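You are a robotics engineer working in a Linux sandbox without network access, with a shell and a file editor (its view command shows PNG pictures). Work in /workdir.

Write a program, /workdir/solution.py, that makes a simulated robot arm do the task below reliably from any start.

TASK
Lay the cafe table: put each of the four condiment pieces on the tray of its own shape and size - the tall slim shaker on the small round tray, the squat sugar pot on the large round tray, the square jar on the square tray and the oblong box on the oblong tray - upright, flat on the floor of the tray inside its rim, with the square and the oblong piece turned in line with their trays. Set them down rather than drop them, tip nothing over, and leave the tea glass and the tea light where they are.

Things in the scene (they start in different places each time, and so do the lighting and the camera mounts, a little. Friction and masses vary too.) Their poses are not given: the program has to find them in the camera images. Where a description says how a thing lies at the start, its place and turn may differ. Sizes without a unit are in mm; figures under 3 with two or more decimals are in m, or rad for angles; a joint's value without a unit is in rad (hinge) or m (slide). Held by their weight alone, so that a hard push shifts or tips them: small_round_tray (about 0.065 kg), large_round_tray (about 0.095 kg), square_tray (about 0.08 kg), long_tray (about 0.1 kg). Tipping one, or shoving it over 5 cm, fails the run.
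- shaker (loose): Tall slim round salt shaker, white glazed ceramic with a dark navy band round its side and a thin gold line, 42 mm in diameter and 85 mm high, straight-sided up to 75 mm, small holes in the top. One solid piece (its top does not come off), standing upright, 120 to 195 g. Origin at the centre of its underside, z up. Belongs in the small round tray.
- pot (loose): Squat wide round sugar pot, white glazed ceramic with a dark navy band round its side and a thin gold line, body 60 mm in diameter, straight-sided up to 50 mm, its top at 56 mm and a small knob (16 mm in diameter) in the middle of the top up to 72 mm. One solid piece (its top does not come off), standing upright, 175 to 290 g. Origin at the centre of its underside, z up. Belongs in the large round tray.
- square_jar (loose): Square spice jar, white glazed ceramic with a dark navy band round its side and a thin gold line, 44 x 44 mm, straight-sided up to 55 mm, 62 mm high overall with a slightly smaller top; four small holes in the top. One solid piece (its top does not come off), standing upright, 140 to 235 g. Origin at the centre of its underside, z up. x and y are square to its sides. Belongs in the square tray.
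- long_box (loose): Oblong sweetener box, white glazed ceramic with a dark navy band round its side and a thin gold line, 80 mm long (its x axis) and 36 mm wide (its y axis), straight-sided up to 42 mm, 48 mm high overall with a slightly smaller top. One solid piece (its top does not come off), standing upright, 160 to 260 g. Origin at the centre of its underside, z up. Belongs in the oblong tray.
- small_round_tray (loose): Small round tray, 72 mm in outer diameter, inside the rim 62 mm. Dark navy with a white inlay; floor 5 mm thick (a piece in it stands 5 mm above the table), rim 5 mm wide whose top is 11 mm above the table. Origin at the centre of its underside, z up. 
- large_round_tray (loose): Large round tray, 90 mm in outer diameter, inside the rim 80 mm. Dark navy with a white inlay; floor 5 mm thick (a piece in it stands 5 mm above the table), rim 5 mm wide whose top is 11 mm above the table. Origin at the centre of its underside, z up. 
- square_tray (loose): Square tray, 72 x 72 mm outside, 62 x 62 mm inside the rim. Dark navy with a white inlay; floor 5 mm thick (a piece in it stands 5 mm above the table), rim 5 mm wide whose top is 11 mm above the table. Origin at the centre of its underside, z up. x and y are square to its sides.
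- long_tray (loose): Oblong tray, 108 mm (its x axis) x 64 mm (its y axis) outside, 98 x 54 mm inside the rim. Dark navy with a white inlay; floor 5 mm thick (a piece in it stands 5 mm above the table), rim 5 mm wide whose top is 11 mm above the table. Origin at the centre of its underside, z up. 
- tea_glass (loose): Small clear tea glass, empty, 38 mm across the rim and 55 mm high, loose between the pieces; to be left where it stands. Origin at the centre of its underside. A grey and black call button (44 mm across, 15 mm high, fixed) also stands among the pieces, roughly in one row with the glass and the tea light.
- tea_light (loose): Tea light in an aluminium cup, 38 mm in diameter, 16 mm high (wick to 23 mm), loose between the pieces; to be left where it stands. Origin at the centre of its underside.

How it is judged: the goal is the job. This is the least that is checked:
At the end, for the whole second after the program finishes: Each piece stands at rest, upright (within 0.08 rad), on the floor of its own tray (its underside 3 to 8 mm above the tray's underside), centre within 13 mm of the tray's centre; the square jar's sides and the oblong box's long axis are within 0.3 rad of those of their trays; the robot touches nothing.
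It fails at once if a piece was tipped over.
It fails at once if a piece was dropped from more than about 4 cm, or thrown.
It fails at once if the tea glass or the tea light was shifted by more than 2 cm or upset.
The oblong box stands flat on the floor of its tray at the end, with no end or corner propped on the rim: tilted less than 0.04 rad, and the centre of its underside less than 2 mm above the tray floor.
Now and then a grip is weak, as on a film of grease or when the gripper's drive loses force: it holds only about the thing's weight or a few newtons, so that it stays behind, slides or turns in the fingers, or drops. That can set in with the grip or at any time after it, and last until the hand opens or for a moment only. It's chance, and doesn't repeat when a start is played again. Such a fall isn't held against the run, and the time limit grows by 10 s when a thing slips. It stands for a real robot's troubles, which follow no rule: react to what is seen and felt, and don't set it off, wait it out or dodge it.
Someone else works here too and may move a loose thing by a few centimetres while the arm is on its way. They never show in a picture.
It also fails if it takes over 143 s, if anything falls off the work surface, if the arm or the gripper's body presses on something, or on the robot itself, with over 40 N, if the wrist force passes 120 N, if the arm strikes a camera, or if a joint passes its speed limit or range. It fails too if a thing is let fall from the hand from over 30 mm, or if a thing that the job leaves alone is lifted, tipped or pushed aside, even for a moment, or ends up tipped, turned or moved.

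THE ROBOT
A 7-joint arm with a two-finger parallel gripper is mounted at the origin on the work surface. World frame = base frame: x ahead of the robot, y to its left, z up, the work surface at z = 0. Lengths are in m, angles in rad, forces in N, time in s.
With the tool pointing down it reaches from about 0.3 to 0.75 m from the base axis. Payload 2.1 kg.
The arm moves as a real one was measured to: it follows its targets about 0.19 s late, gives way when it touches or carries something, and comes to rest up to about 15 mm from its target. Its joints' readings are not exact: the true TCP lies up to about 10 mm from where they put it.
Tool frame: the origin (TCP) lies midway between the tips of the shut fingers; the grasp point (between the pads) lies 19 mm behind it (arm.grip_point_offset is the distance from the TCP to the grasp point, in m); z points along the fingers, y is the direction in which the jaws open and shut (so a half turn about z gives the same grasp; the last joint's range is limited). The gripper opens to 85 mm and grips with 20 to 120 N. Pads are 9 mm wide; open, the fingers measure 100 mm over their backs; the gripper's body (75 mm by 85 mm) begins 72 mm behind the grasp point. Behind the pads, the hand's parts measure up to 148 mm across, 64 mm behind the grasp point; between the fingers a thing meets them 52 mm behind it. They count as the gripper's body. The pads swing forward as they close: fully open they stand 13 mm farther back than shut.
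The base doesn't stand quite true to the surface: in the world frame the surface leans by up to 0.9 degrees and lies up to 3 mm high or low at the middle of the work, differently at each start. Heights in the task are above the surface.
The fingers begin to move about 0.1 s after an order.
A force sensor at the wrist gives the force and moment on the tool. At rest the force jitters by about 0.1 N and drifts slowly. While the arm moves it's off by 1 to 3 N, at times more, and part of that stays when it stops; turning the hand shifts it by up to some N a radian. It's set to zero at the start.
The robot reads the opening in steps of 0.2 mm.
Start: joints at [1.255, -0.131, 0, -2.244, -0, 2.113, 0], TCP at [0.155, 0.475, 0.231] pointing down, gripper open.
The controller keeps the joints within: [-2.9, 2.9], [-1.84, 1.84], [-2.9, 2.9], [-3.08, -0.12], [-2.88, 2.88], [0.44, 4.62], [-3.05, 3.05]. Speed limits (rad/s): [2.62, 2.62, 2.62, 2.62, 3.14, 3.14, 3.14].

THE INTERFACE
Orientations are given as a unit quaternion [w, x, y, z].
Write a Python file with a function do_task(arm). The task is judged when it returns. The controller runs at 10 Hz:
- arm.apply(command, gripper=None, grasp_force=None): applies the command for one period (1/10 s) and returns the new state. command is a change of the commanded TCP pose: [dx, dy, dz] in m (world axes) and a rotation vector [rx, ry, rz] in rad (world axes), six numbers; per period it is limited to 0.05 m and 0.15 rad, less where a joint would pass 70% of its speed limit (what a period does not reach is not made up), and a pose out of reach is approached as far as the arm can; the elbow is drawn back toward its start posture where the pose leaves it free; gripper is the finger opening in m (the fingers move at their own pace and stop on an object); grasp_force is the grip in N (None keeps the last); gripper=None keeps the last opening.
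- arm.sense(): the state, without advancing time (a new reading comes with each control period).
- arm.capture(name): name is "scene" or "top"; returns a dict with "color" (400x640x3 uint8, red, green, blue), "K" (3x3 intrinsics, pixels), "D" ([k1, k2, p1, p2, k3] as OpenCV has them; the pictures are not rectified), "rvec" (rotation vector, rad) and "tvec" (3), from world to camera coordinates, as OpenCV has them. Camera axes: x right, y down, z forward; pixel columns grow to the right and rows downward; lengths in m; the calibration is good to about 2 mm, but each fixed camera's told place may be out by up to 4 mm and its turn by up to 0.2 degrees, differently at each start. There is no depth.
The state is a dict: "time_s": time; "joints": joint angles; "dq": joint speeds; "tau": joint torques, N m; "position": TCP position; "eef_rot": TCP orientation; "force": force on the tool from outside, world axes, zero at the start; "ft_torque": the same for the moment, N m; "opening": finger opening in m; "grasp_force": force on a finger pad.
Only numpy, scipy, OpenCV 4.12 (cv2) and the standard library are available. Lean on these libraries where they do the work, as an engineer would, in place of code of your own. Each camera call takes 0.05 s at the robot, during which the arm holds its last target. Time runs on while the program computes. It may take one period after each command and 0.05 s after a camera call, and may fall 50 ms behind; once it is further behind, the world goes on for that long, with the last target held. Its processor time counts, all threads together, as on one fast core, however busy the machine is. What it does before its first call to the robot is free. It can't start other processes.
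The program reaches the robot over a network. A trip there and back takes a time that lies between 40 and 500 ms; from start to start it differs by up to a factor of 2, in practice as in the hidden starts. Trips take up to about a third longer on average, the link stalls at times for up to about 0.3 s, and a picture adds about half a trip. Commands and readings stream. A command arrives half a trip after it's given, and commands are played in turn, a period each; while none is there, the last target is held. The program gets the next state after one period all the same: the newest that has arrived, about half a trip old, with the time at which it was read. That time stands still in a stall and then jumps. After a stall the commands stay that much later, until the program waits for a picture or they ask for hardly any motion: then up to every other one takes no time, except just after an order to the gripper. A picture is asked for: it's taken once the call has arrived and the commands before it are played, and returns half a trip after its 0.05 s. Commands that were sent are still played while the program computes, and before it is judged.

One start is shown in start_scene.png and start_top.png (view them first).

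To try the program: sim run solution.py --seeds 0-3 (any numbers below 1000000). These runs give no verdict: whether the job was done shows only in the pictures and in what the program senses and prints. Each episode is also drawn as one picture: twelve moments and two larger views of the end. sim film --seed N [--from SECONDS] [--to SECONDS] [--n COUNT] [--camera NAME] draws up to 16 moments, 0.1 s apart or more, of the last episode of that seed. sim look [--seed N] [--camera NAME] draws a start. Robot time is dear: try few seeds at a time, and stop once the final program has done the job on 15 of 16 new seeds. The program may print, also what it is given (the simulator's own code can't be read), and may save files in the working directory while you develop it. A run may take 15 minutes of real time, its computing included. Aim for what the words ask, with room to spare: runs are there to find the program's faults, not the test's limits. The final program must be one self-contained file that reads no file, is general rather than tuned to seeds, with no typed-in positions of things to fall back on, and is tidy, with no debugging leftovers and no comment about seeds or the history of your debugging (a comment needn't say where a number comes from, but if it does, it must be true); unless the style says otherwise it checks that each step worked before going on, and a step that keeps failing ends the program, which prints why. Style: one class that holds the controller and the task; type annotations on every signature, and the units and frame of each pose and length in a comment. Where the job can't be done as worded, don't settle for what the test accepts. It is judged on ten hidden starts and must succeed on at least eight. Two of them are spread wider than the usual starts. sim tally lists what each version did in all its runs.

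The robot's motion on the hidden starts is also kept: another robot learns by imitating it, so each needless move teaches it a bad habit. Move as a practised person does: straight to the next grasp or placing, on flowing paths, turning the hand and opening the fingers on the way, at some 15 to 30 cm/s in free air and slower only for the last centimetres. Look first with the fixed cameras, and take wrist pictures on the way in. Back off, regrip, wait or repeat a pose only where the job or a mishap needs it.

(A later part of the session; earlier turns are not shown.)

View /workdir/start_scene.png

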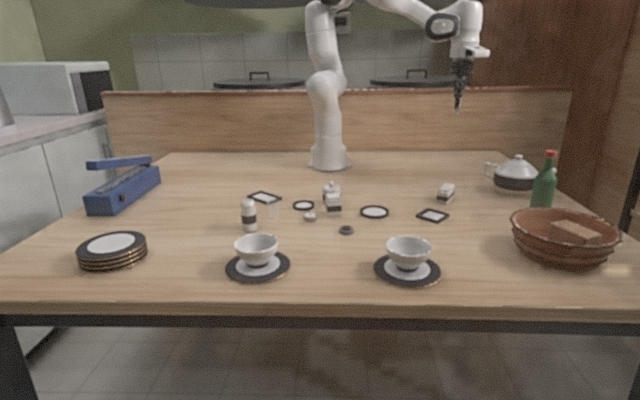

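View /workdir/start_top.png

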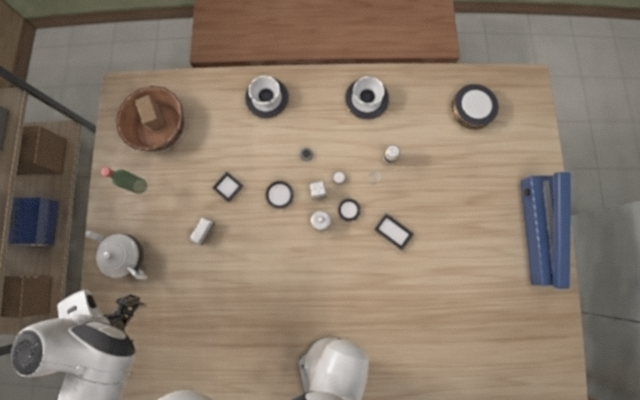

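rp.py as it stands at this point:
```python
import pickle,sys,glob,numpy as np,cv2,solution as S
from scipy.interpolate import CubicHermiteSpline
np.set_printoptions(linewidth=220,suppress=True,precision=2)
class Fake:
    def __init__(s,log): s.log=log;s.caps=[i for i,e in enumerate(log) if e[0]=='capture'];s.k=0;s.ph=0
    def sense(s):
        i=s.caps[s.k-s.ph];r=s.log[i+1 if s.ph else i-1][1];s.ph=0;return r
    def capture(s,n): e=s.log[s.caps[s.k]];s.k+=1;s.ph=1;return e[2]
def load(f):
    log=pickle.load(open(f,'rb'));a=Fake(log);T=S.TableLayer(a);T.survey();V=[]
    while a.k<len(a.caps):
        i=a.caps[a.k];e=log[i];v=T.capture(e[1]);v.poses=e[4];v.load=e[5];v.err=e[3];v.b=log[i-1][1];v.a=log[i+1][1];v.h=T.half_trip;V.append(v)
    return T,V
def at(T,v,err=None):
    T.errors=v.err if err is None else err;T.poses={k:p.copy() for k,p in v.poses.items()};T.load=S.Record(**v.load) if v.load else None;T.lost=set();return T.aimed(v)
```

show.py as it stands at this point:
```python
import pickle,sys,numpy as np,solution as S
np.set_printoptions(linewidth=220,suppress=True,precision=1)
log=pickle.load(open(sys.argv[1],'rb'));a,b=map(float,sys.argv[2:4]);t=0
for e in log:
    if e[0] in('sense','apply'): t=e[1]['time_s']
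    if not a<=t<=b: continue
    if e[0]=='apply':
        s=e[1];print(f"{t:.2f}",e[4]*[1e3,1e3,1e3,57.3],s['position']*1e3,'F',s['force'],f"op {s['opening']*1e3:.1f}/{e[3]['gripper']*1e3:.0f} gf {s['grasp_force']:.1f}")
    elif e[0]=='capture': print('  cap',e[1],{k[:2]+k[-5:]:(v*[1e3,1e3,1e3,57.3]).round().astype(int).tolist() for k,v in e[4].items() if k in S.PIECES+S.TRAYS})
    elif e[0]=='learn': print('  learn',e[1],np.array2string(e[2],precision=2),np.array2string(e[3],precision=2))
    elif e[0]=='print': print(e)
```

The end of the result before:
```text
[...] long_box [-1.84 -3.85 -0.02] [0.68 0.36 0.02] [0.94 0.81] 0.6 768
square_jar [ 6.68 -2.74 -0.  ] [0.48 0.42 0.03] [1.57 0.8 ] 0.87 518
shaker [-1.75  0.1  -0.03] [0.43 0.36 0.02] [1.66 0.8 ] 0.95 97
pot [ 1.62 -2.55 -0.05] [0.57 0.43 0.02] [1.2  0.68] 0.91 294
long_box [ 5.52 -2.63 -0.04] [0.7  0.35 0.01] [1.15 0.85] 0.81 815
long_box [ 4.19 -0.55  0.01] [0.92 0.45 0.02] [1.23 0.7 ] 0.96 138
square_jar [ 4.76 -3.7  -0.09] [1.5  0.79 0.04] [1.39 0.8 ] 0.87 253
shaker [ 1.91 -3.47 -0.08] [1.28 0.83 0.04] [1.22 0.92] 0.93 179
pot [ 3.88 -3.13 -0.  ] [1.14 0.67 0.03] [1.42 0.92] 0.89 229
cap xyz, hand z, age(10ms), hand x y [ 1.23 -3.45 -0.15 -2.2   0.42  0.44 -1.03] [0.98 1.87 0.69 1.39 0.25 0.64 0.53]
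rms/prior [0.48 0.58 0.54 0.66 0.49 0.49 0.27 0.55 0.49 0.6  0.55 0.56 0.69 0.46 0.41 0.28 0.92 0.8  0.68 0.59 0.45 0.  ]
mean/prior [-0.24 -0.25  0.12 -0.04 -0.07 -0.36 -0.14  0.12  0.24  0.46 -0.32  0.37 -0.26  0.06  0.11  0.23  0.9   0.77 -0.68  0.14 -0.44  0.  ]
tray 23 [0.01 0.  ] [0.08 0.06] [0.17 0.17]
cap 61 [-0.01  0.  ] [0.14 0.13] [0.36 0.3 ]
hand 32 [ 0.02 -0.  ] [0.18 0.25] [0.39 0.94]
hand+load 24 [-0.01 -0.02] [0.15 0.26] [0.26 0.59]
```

```bash
cd /workdir; cat > ov.py <<'E'
from rp import *
R=[]
for f in sorted(glob.glob('data/run_*'))[:4]:
    T,V=load(f);row=[]
    for v in V[:-1]:
        if v.name=='scene' and v.load and len(row)<4:
            w=at(T,v,V[-1].err);L=T.links(v.joints)[7];u=S.project(w,S.transform(L,np.array([0,0,-.03])))[0].astype(int);b=(u[0]-30,u[1]-38,u[0]+30,u[1]+42)
            im=cv2.cvtColor(cv2.resize((S.crop(w.features,b)[...,0]*170).clip(0,255).astype(np.uint8),None,fx=6,fy=6,interpolation=cv2.INTER_CUBIC),cv2.COLOR_GRAY2BGR)
            for bd,col in [(k,(0,255,0)) for k in T.gripper(w)]+[(T.carried(w)[0],(0,0,255))]:
                for p,_ in S.flatten(w,bd)[1]: cv2.polylines(im,[((p-b[:2]+.5)*6-.5).round().astype(np.int32)],True,col)
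            row.append(im)
    R.append(np.hstack(row))
cv2.imwrite('a.png',np.vstack(R))
E
python ov.py; python show.py data/run_21078_3001.pkl 28.3 36 | cut -c1-250; python show.py data/run_21086_2525.pkl 4.3 11 | cut -c1-250
```

View /workdir/a.png

```text
  learn scene [0.29 0.1 ] [0.47 0.47]
28.54 [ 649.  -179.6   59.2   14.6] [ 651.2 -185.1   55.7] F [ 1.2  1.1 -0. ] op 64.0/64 gf 0.0
28.64 [ 649.  -179.6   57.7   14.6] [ 651.6 -185.2   56.1] F [ 0.8  1.1 -0.1] op 64.0/64 gf 0.0
28.74 [ 649.  -179.6   52.3   14.6] [ 651.7 -185.2   56.1] F [ 0.8  0.9 -0. ] op 64.0/64 gf 0.0
28.83 [ 649.  -179.6   43.1   14.6] [ 651.8 -185.3   56.1] F [0.8 1.  0.2] op 64.0/64 gf 0.0
28.94 [ 649.  -179.6   32.3   14.6] [ 652.1 -185.4   54.8] F [1.1 0.9 0.8] op 64.0/64 gf 0.0
29.04 [ 649.  -179.6   23.2   14.6] [ 652.1 -185.3   49.2] F [ 1.2  0.5 -0.2] op 64.0/64 gf 0.0
29.13 [ 649.  -179.6   16.3   14.6] [ 651.6 -184.7   40.4] F [ 1.8  0.8 -0.6] op 64.0/64 gf 0.0
29.24 [ 649.  -179.6   13.2   14.6] [ 651.2 -183.9   28.2] F [ 0.4  0.9 -1. ] op 64.0/0 gf 0.0
  cap top {'sq_tray': [402, -188, 0, 38], 'sm_tray': [443, 157, 0, 92], 'la_tray': [585, 4, 0, 92], 'lo_tray': [690, 178, 0, 89], 'sqe_jar': [403, -188, 5, 38], 'popot': [585, 4, 5, 31], 'shhaker': [442, 156, 5, 31]}
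  learn top [0.25 0.25] [0.43 0.43]
29.66 [ 649.  -179.6   13.2   14.6] [ 652.2 -184.1   13.3] F [ 0.6  0.8 -1.5] op 34.4/0 gf 53.3
29.75 [ 649.  -179.6   13.2   14.6] [ 652.1 -183.9   12.8] F [-1.7  0.3  7.9] op 34.4/0 gf 54.7
29.86 [ 649.  -179.6   16.    14.6] [ 652.2 -183.9   12.8] F [0.1 0.7 0.6] op 34.4/0 gf 53.7
29.96 [ 649.  -179.6   25.4   14.6] [ 652.2 -183.9   12.8] F [0.3 0.  0.6] op 34.9/0 gf 38.6
30.05 [ 649.2 -177.9   41.5   14.9] [ 651.9 -183.4   13.2] F [ 0.8  0.5 -2.5] op 34.9/0 gf 34.2
30.16 [ 649.9 -171.5   60.4   16.2] [ 651.1 -182.3   18.1] F [ 1.3  0.3 -4.1] op 34.9/0 gf 30.1
30.26 [ 651.4 -158.7   79.2   18.9] [ 651.3 -180.6   30.5] F [ 1.9 -0.2 -3.9] op 34.9/0 gf 21.6
30.35 [ 653.6 -139.6   95.3   22.9] [ 652.6 -176.2   48.4] F [ 1.2 -0.1 -1.3] op 30.4/0 gf 1.5
30.45 [ 656.3 -115.7  104.8   27.9] [ 655.3 -165.    71.6] F [-0.3 -1.  -1. ] op 7.2/0 gf 0.0
('print', 30.45, ('the long_box slipped out of the fingers',))
30.56 [659.2 -90.1 107.5  33.2] [ 659.  -145.8   95.9] F [ 2.2  0.1 -1.2] op 0.0/0 gf 0.0
30.65 [657.8 -88.9 107.5  33.2] [ 661.9 -124.7  110.6] F [1.9 1.1 0.3] op 0.0/0 gf 0.0
30.75 [652.7 -84.4 107.5  33.2] [664.5 -98.5 117.7] F [1.3 2.  1.9] op 0.0/0 gf 0.0
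30.86 [642.4 -75.4 107.5  33.2] [662.3 -80.5 115.7] F [1.4 1.9 0.2] op 0.0/0 gf 0.0
30.96 [627.  -62.  107.5  33.2] [657.5 -77.1 109.9] F [ 1.4  0.8 -0.3] op 0.0/0 gf 0.0
31.05 [607.9 -45.2 107.5  33.2] [649.8 -75.5 105.1] F [ 0.9  0.1 -1.1] op 0.0/0 gf 0.0
31.16 [587.4 -27.2 107.5  33.2] [635.9 -68.3 102.3] F [ 1.5  0.5 -1.8] op 0.0/0 gf 0.0
31.26 [566.9  -9.2 107.5  33.2] [619.2 -53.9 102.5] F [ 1.8 -1.6 -0. ] op 0.0/0 gf 0.0
31.35 [546.4   8.8 107.5  33.2] [601.5 -35.6 104. ] F [2.6 1.  0.6] op 0.0/0 gf 0.0
31.46 [525.9  26.8 107.5  33.2] [578.9 -12.1 106. ] F [1.1 1.3 0.4] op 0.0/0 gf 0.0
31.56 [506.7  43.5 107.5  33.2] [557.4   8.3 107.2] F [-0.9 -0.6 -0.7] op 0.0/0 gf 0.0
31.66 [491.4  57.  107.5  33.2] [536.   26.7 107.7] F [1.  2.1 0.7] op 0.0/0 gf 0.0
31.75 [481.1  66.  107.5  33.2] [517.4  42.1 107.8] F [0.4 1.7 0.6] op 0.0/0 gf 0.0
31.86 [476.   70.5 107.5  33.2] [498.6  57.  107.9] F [ 0.   2.1 -0.5] op 0.0/0 gf 0.0
31.95 [474.6  71.7 107.5  33.2] [487.   65.7 108.2] F [0.3 0.2 0.4] op 0.0/0 gf 0.0
32.06 [474.6  71.7 107.5  33.2] [478.9  70.4 108.8] F [-0.5  1.3 -0.6] op 0.0/0 gf 0.0
  cap top {'sq_tray': [402, -188, 0, 38], 'sm_tray': [443, 157, 0, 92], 'la_tray': [585, 4, 0, 92], 'lo_tray': [690, 178, 0, 89], 'sqe_jar': [403, -188, 5, 38], 'popot': [585, 4, 5, 31], 'shhaker': [442, 156, 5, 31], 'log_box': [653, -160, 0, 19]}
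  learn top [ 0.38 -0.25] [0.5 0.5]
32.54 [474.6  71.7 107.5  33.2] [476.2  68.4 109.3] F [ 0.2  0.5 -0. ] op 0.0/0 gf 0.0
32.63 [475.7  70.3 107.6  33.2] [476.2  68.4 109.3] F [ 0.2  0.7 -0.1] op 0.0/64 gf 0.0
32.68 [479.6  64.9 107.8  32.8] [476.2  68.4 109.3] F [ 0.3  0.6 -0.1] op 0.0/64 gf 0.0
32.84 [487.6  54.  107.9  32.1] [477.   67.  109.7] F [ 0.2  1.2 -1. ] op 2.5/64 gf 0.0
32.94 [499.5  37.7 108.   31.1] [481.1  62.9 111. ] F [ 0.9 -0.1  0.5] op 17.2/64 gf 0.0
33.04 [514.2  17.5 108.   29.8] [485.8  57.8 111.5] F [-0.1  1.5 -0.4] op 32.1/64 gf 0.0
33.13 [530.1  -4.2 108.   28.5] [490.9  51.3 111.8] F [-1.8  2.1  0.1] op 45.8/64 gf 0.0
33.23 [546.  -25.9 108.   27.1] [500.7  38.6 112.5] F [-1.6  2.2 -0.3] op 61.0/64 gf 0.0
33.34 [561.8 -47.6 108.   25.7] [515.8  17.8 113.6] F [-0.5  3.2  0.5] op 64.0/64 gf 0.0
33.43 [577.7 -69.2 108.   24.4] [530.3  -3.7 114.1] F [ 0.4  0.9 -0.3] op 64.0/64 gf 0.0
33.53 [593.5 -90.9 108.   23. ] [546.3 -28.  114. ] F [-0.1  1.2  0.1] op 64.0/64 gf 0.0
33.64 [ 609.4 -112.6  108.    21.6] [563.4 -53.1 113.5] F [ 0.  -0.   0.6] op 64.0/64 gf 0.0
33.73 [ 624.2 -132.9  106.4   20.4] [577.7 -73.3 113. ] F [-0.4  1.3  0.7] op 64.0/64 gf 0.0
33.83 [ 636.  -149.1  100.8   19.3] [593.3 -94.7 112.8] F [ 1.6 -0.8 -0.8] op 64.0/64 gf 0.0
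33.94 [ 644.  -160.    90.2   18.7] [ 609.9 -117.6  112.5] F [ 0.9  0.9 -0.5] op 64.0/64 gf 0.0
34.04 [ 647.9 -165.4   77.    18.3] [ 624.2 -137.8  111. ] F [ 1.6 -0.6  1. ] op 64.0/64 gf 0.0
34.14 [ 649.  -166.8   66.4   18.2] [ 636.5 -155.   106.1] F [ 1.3 -0.7  2.2] op 64.0/64 gf 0.0
34.23 [ 649.  -166.8   60.8   18.2] [ 644.2 -166.2   97.1] F [0.3 1.1 1.6] op 64.0/64 gf 0.0
  cap scene {'sq_tray': [402, -188, 0, 38], 'sm_tray': [443, 157, 0, 92], 'la_tray': [585, 4, 0, 92], 'lo_tray': [690, 178, 0, 89], 'sqe_jar': [403, -188, 5, 38], 'popot': [585, 4, 5, 31], 'shhaker': [442, 156, 5, 31], 'log_box': [649, -167, 0, 18]}
  learn scene [0.43 0.11] [0.46 0.47]
34.84 [ 649.  -166.8   59.2   18.2] [ 652.  -173.6   56.9] F [ 0.8  0.5 -0.1] op 64.0/64 gf 0.0
34.93 [ 649.  -166.8   57.7   18.2] [ 652.4 -173.7   57.2] F [0.5 0.9 0.4] op 64.0/64 gf 0.0
35.04 [ 649.  -166.8   52.3   18.2] [ 652.5 -173.7   57.3] F [0.7 0.9 0.2] op 64.0/64 gf 0.0
35.13 [ 649.  -166.8   43.1   18.2] [ 652.5 -173.7   57.2] F [0.6 0.7 0.4] op 64.0/64 gf 0.0
35.24 [ 649.  -166.8   32.3   18.2] [ 652.7 -173.7   55.6] F [0.5 0.6 0.8] op 64.0/64 gf 0.0
35.34 [ 649.  -166.8   23.2   18.2] [ 652.4 -173.8   49.7] F [0.9 0.7 0.9] op 64.0/64 gf 0.0
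35.44 [ 649.  -166.8   16.3   18.2] [ 651.5 -173.6   39.6] F [ 1.2  0.3 -0.2] op 64.0/64 gf 0.0
35.54 [ 649.  -166.8   13.2   18.2] [ 650.8 -173.1   28.3] F [0.3 1.6 0.1] op 64.0/0 gf 0.0
  cap top {'sq_tray': [402, -188, 0, 38], 'sm_tray': [443, 157, 0, 92], 'la_tray': [585, 4, 0, 92], 'lo_tray': [690, 178, 0, 89], 'sqe_jar': [403, -188, 5, 38], 'popot': [585, 4, 5, 31], 'shhaker': [442, 156, 5, 31]}
  learn top [0.12 0.38] [0.43 0.43]
35.96 [ 649.  -166.8   13.2   18.2] [ 652.  -171.7   13.5] F [ 1.1  0.3 -1.3] op 34.4/0 gf 53.3
4.38 [ 398.6 -293.5   86.6   75.3] [ 396.6 -276.8  124.1] F [ 1.7 -1.3  0. ] op 84.9/85 gf 0.0
4.47 [ 398.6 -293.5   79.1   75.3] [ 398.3 -289.5  104.8] F [ 0.7 -0.1  0.2] op 84.9/85 gf 0.0
  cap scene {'popot': [399, -293, 0, 90], 'lo_tray': [407, 323, 0, 100], 'shhaker': [461, 10, 0, 93], 'la_tray': [521, -140, 0, 47], 'sqe_jar': [554, -383, 0, 117], 'sq_tray': [561, 164, 0, 19], 'log_box': [581, 7, 0, 93], 'sm_tray': [710, -16, 0, 93
  cap top {'popot': [399, -293, 0, 90], 'lo_tray': [407, 323, 0, 100], 'shhaker': [461, 10, 0, 93], 'la_tray': [521, -140, 0, 47], 'sqe_jar': [554, -383, 0, 117], 'sq_tray': [561, 164, 0, 19], 'log_box': [581, 7, 0, 93], 'sm_tray': [710, -16, 0, 93]}
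  learn top [-1.12  0.12] [0.49 0.49]
  learn scene [ 0.25 -1.48] [0.39 0.43]
5.20 [ 398.6 -293.5   77.    75.3] [ 397.3 -295.6   75.6] F [0.1 0.  0.1] op 84.9/85 gf 0.0
5.30 [ 398.6 -293.5   75.2   75.3] [ 397.5 -295.4   75.6] F [ 0.1 -0.1  0.1] op 84.9/85 gf 0.0
5.40 [ 398.6 -293.5   69.3   75.3] [ 397.6 -295.2   75.4] F [ 0.1 -0.1  0.3] op 84.9/85 gf 0.0
5.50 [ 398.6 -293.5   59.    75.3] [ 398.4 -295.2   74.5] F [0.3 0.1 0.3] op 84.9/85 gf 0.0
5.60 [ 398.6 -293.5   47.1   75.3] [ 400.2 -295.6   71.2] F [-0.2 -0.2  0.9] op 84.9/85 gf 0.0
5.70 [ 398.6 -293.5   35.1   75.3] [ 401.3 -296.6   63.7] F [-0.6 -1.5  0.4] op 84.9/85 gf 0.0
5.80 [ 398.6 -293.5   24.9   75.3] [ 401.4 -297.4   52.3] F [-0.  -1.4  0.1] op 84.9/85 gf 0.0
5.90 [ 398.6 -293.5   17.4   75.3] [ 400.7 -297.6   39.1] F [0.5 0.2 0.2] op 84.9/85 gf 0.0
6.00 [ 398.6 -293.5   14.2   75.3] [ 399.8 -297.5   26.8] F [ 0.2 -0.3 -1.1] op 84.9/0 gf 0.0
  cap top {'lo_tray': [407, 323, 0, 100], 'shhaker': [461, 10, 0, 93], 'la_tray': [521, -140, 0, 47], 'sqe_jar': [554, -383, 0, 117], 'sq_tray': [561, 164, 0, 19], 'log_box': [581, 7, 0, 93], 'sm_tray': [710, -16, 0, 93]}
  learn top [-0.12  0.25] [0.46 0.46]
6.39 [ 398.6 -293.5   14.2   75.3] [ 401.2 -298.9   14.3] F [-0.3 -0.1 -1.4] op 57.8/0 gf 57.4
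6.49 [ 398.6 -293.5   14.2   75.3] [ 401.  -299.    14.4] F [-0.5 -0.2 -2.9] op 57.8/0 gf 57.4
6.59 [ 398.6 -293.5   17.    75.3] [ 400.7 -298.3   13.8] F [-1.6  0.6  3.6] op 57.8/0 gf 55.4
6.69 [ 398.6 -293.5   26.5   75.3] [ 400.8 -298.2   13.8] F [ 0.  -0.3 -1.9] op 58.0/0 gf 41.3
6.79 [ 398.6 -293.5   42.8   75.3] [ 401.  -297.9   14.6] F [ 0.5 -0.4 -3.5] op 58.3/0 gf 36.4
6.89 [ 399.8 -292.    61.9   75.3] [ 399.3 -297.3   19.9] F [ 0.6 -0.4 -2.8] op 58.3/0 gf 31.7
6.99 [ 404.2 -286.5   78.2   75.4] [ 399.4 -296.2   33. ] F [ 0.6 -0.6 -2.6] op 58.0/0 gf 21.8
7.09 [ 412.9 -275.6   87.8   75.5] [ 402.4 -293.3   52.7] F [-2.9 -0.6  5. ] op 50.3/0 gf 4.1
7.19 [ 426.  -259.3   90.5   75.7] [ 410.1 -288.    75.8] F [-1.8 -1.6  1.3] op 26.6/0 gf 0.0
7.29 [ 442.4 -239.    90.5   75.9] [ 420.8 -276.9   91.5] F [-0.6 -1.7  1.6] op 2.5/0 gf 0.0
('print', 7.2917, ('the pot slipped out of the fingers',))
7.39 [ 459.9 -217.2   90.5   76.2] [ 433.6 -260.5   97.7] F [-0.7 -0.2 -0.5] op 0.0/0 gf 0.0
7.49 [ 460.  -215.5   90.5   76.2] [ 448.1 -240.6   98. ] F [-1.8  0.1  0.4] op 0.0/0 gf 0.0
7.59 [ 460.6 -209.5   90.5   76.2] [ 463.7 -218.9   96.2] F [ 1.5  1.6 -0. ] op 0.0/0 gf 0.0
7.69 [ 461.9 -197.4   90.5   76.2] [ 467.2 -206.3   91.8] F [1.  1.7 0.7] op 0.0/0 gf 0.0
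7.79 [ 463.7 -179.2   90.5   76.2] [ 464.7 -202.6   88.2] F [ 0.6 -0.8  0.4] op 0.0/0 gf 0.0
7.89 [ 466.  -156.6   90.5   76.2] [ 463.6 -196.3   85.3] F [-1.2 -2.  -0.5] op 0.0/0 gf 0.0
7.99 [ 468.5 -132.3   90.5   76.2] [ 464.9 -181.3   83.8] F [-0.  -0.8  0.5] op 0.0/0 gf 0.0
8.09 [ 470.8 -109.7   90.5   76.2] [ 468.  -158.9   83.8] F [-1.2 -0.6  0.3] op 0.0/0 gf 0.0
8.19 [472.6 -91.5  90.5  76.2] [ 471.6 -132.9   84.5] F [ 0.4 -0.8 -0.5] op 0.0/0 gf 0.0
8.29 [473.8 -79.4  90.5  76.2] [ 474.4 -108.    85.2] F [ 1.4 -0.4  0.2] op 0.0/0 gf 0.0
8.39 [474.4 -73.4  90.5  76.2] [476.  -88.3  85.7] F [-0.3  0.6  0.5] op 0.0/0 gf 0.0
8.49 [474.6 -71.7  90.5  76.2] [476.6 -76.1  86. ] F [ 0.7  0.6 -0.3] op 0.0/0 gf 0.0
8.59 [474.6 -71.7  90.5  76.2] [476.6 -71.7  86.1] F [-0.2  0.5 -0.1] op 0.0/0 gf 0.0
  cap top {'lo_tray': [407, 323, 0, 100], 'shhaker': [461, 10, 0, 93], 'la_tray': [521, -140, 0, 47], 'sqe_jar': [554, -383, 0, 117], 'sq_tray': [561, 164, 0, 19], 'log_box': [581, 7, 0, 93], 'sm_tray': [710, -16, 0, 93], 'popot': [419, -273, 0, 76]}
  learn top [0.25 0.88] [0.49 0.49]
9.06 [474.6 -71.7  90.5  76.2] [476.2 -73.6  86.2] F [ 0.  -0.2  0.1] op 0.0/0 gf 0.0
9.16 [474.  -73.4  90.5  76.2] [476.2 -73.6  86.2] F [ 0.1 -0.3  0. ] op 0.0/85 gf 0.0
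9.26 [471.8 -79.5  90.5  76.1] [476.1 -73.7  86.2] F [ 0.1  0.  -0. ] op 0.0/85 gf 0.0
9.36 [467.4 -91.8  90.5  76.1] [475.8 -75.5  86.2] F [ 0.1  0.6 -0.4] op 4.7/85 gf 0.0
9.46 [ 460.9 -110.3   90.5   76.1] [474.1 -81.   86.3] F [0.9 1.3 0. ] op 19.7/85 gf 0.0
9.56 [ 452.7 -133.3   90.5   76. ] [470.4 -93.3  86.3] F [ 0.3  0.3 -0.5] op 34.6/85 gf 0.0
9.66 [ 443.9 -157.9   90.5   75.9] [ 464.2 -113.1   86.3] F [ 1.9  0.1 -1.1] op 49.6/85 gf 0.0
9.76 [ 435.2 -182.5   90.5   75.9] [ 455.9 -138.1   86.5] F [-0.3  1.  -0. ] op 64.7/85 gf 0.0
9.86 [ 426.4 -207.1   90.5   75.8] [ 446.4 -165.1   86.8] F [ 0.  -0.7  1.8] op 79.7/85 gf 0.0
9.96 [ 417.6 -231.7   90.5   75.7] [ 436.5 -191.2   87.2] F [-0.1  0.   1. ] op 84.9/85 gf 0.0
10.06 [ 409.5 -254.6   90.5   75.6] [ 427.7 -216.1   88.6] F [ 1.  -0.9  1.9] op 84.9/85 gf 0.0
10.16 [ 402.9 -273.1   90.5   75.6] [ 418.4 -239.5   89.8] F [0.4 0.8 0.7] op 84.9/85 gf 0.0
10.26 [ 398.5 -285.4   89.3   75.6] [ 410.1 -261.4   90.5] F [ 1.2 -0.5  0.2] op 84.9/85 gf 0.0
10.36 [ 396.3 -291.6   85.9   75.5] [ 403.1 -279.8   90.3] F [-0.4 -1.5 -0.2] op 84.9/85 gf 0.0
10.46 [ 395.7 -293.2   81.7   75.5] [ 398.3 -292.1   88.8] F [-0.1 -0.4  0.2] op 84.9/85 gf 0.0
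10.56 [ 395.7 -293.2   78.3   75.5] [ 396.5 -298.    86.1] F [ 0.4 -0.7  0.2] op 84.9/85 gf 0.0
  cap scene {'lo_tray': [407, 323, 0, 100], 'shhaker': [461, 10, 0, 93], 'la_tray': [521, -140, 0, 47], 'sqe_jar': [554, -383, 0, 117], 'sq_tray': [561, 164, 0, 19], 'log_box': [581, 7, 0, 93], 'sm_tray': [710, -16, 0, 93], 'popot': [396, -293, 0, 76
  learn scene [ 0.04 -0.2 ] [0.39 0.42]
10.95 [ 395.7 -293.2   77.    75.5] [ 398.9 -296.6   75.2] F [ 0.2 -0.2  0. ] op 84.9/85 gf 0.0
```

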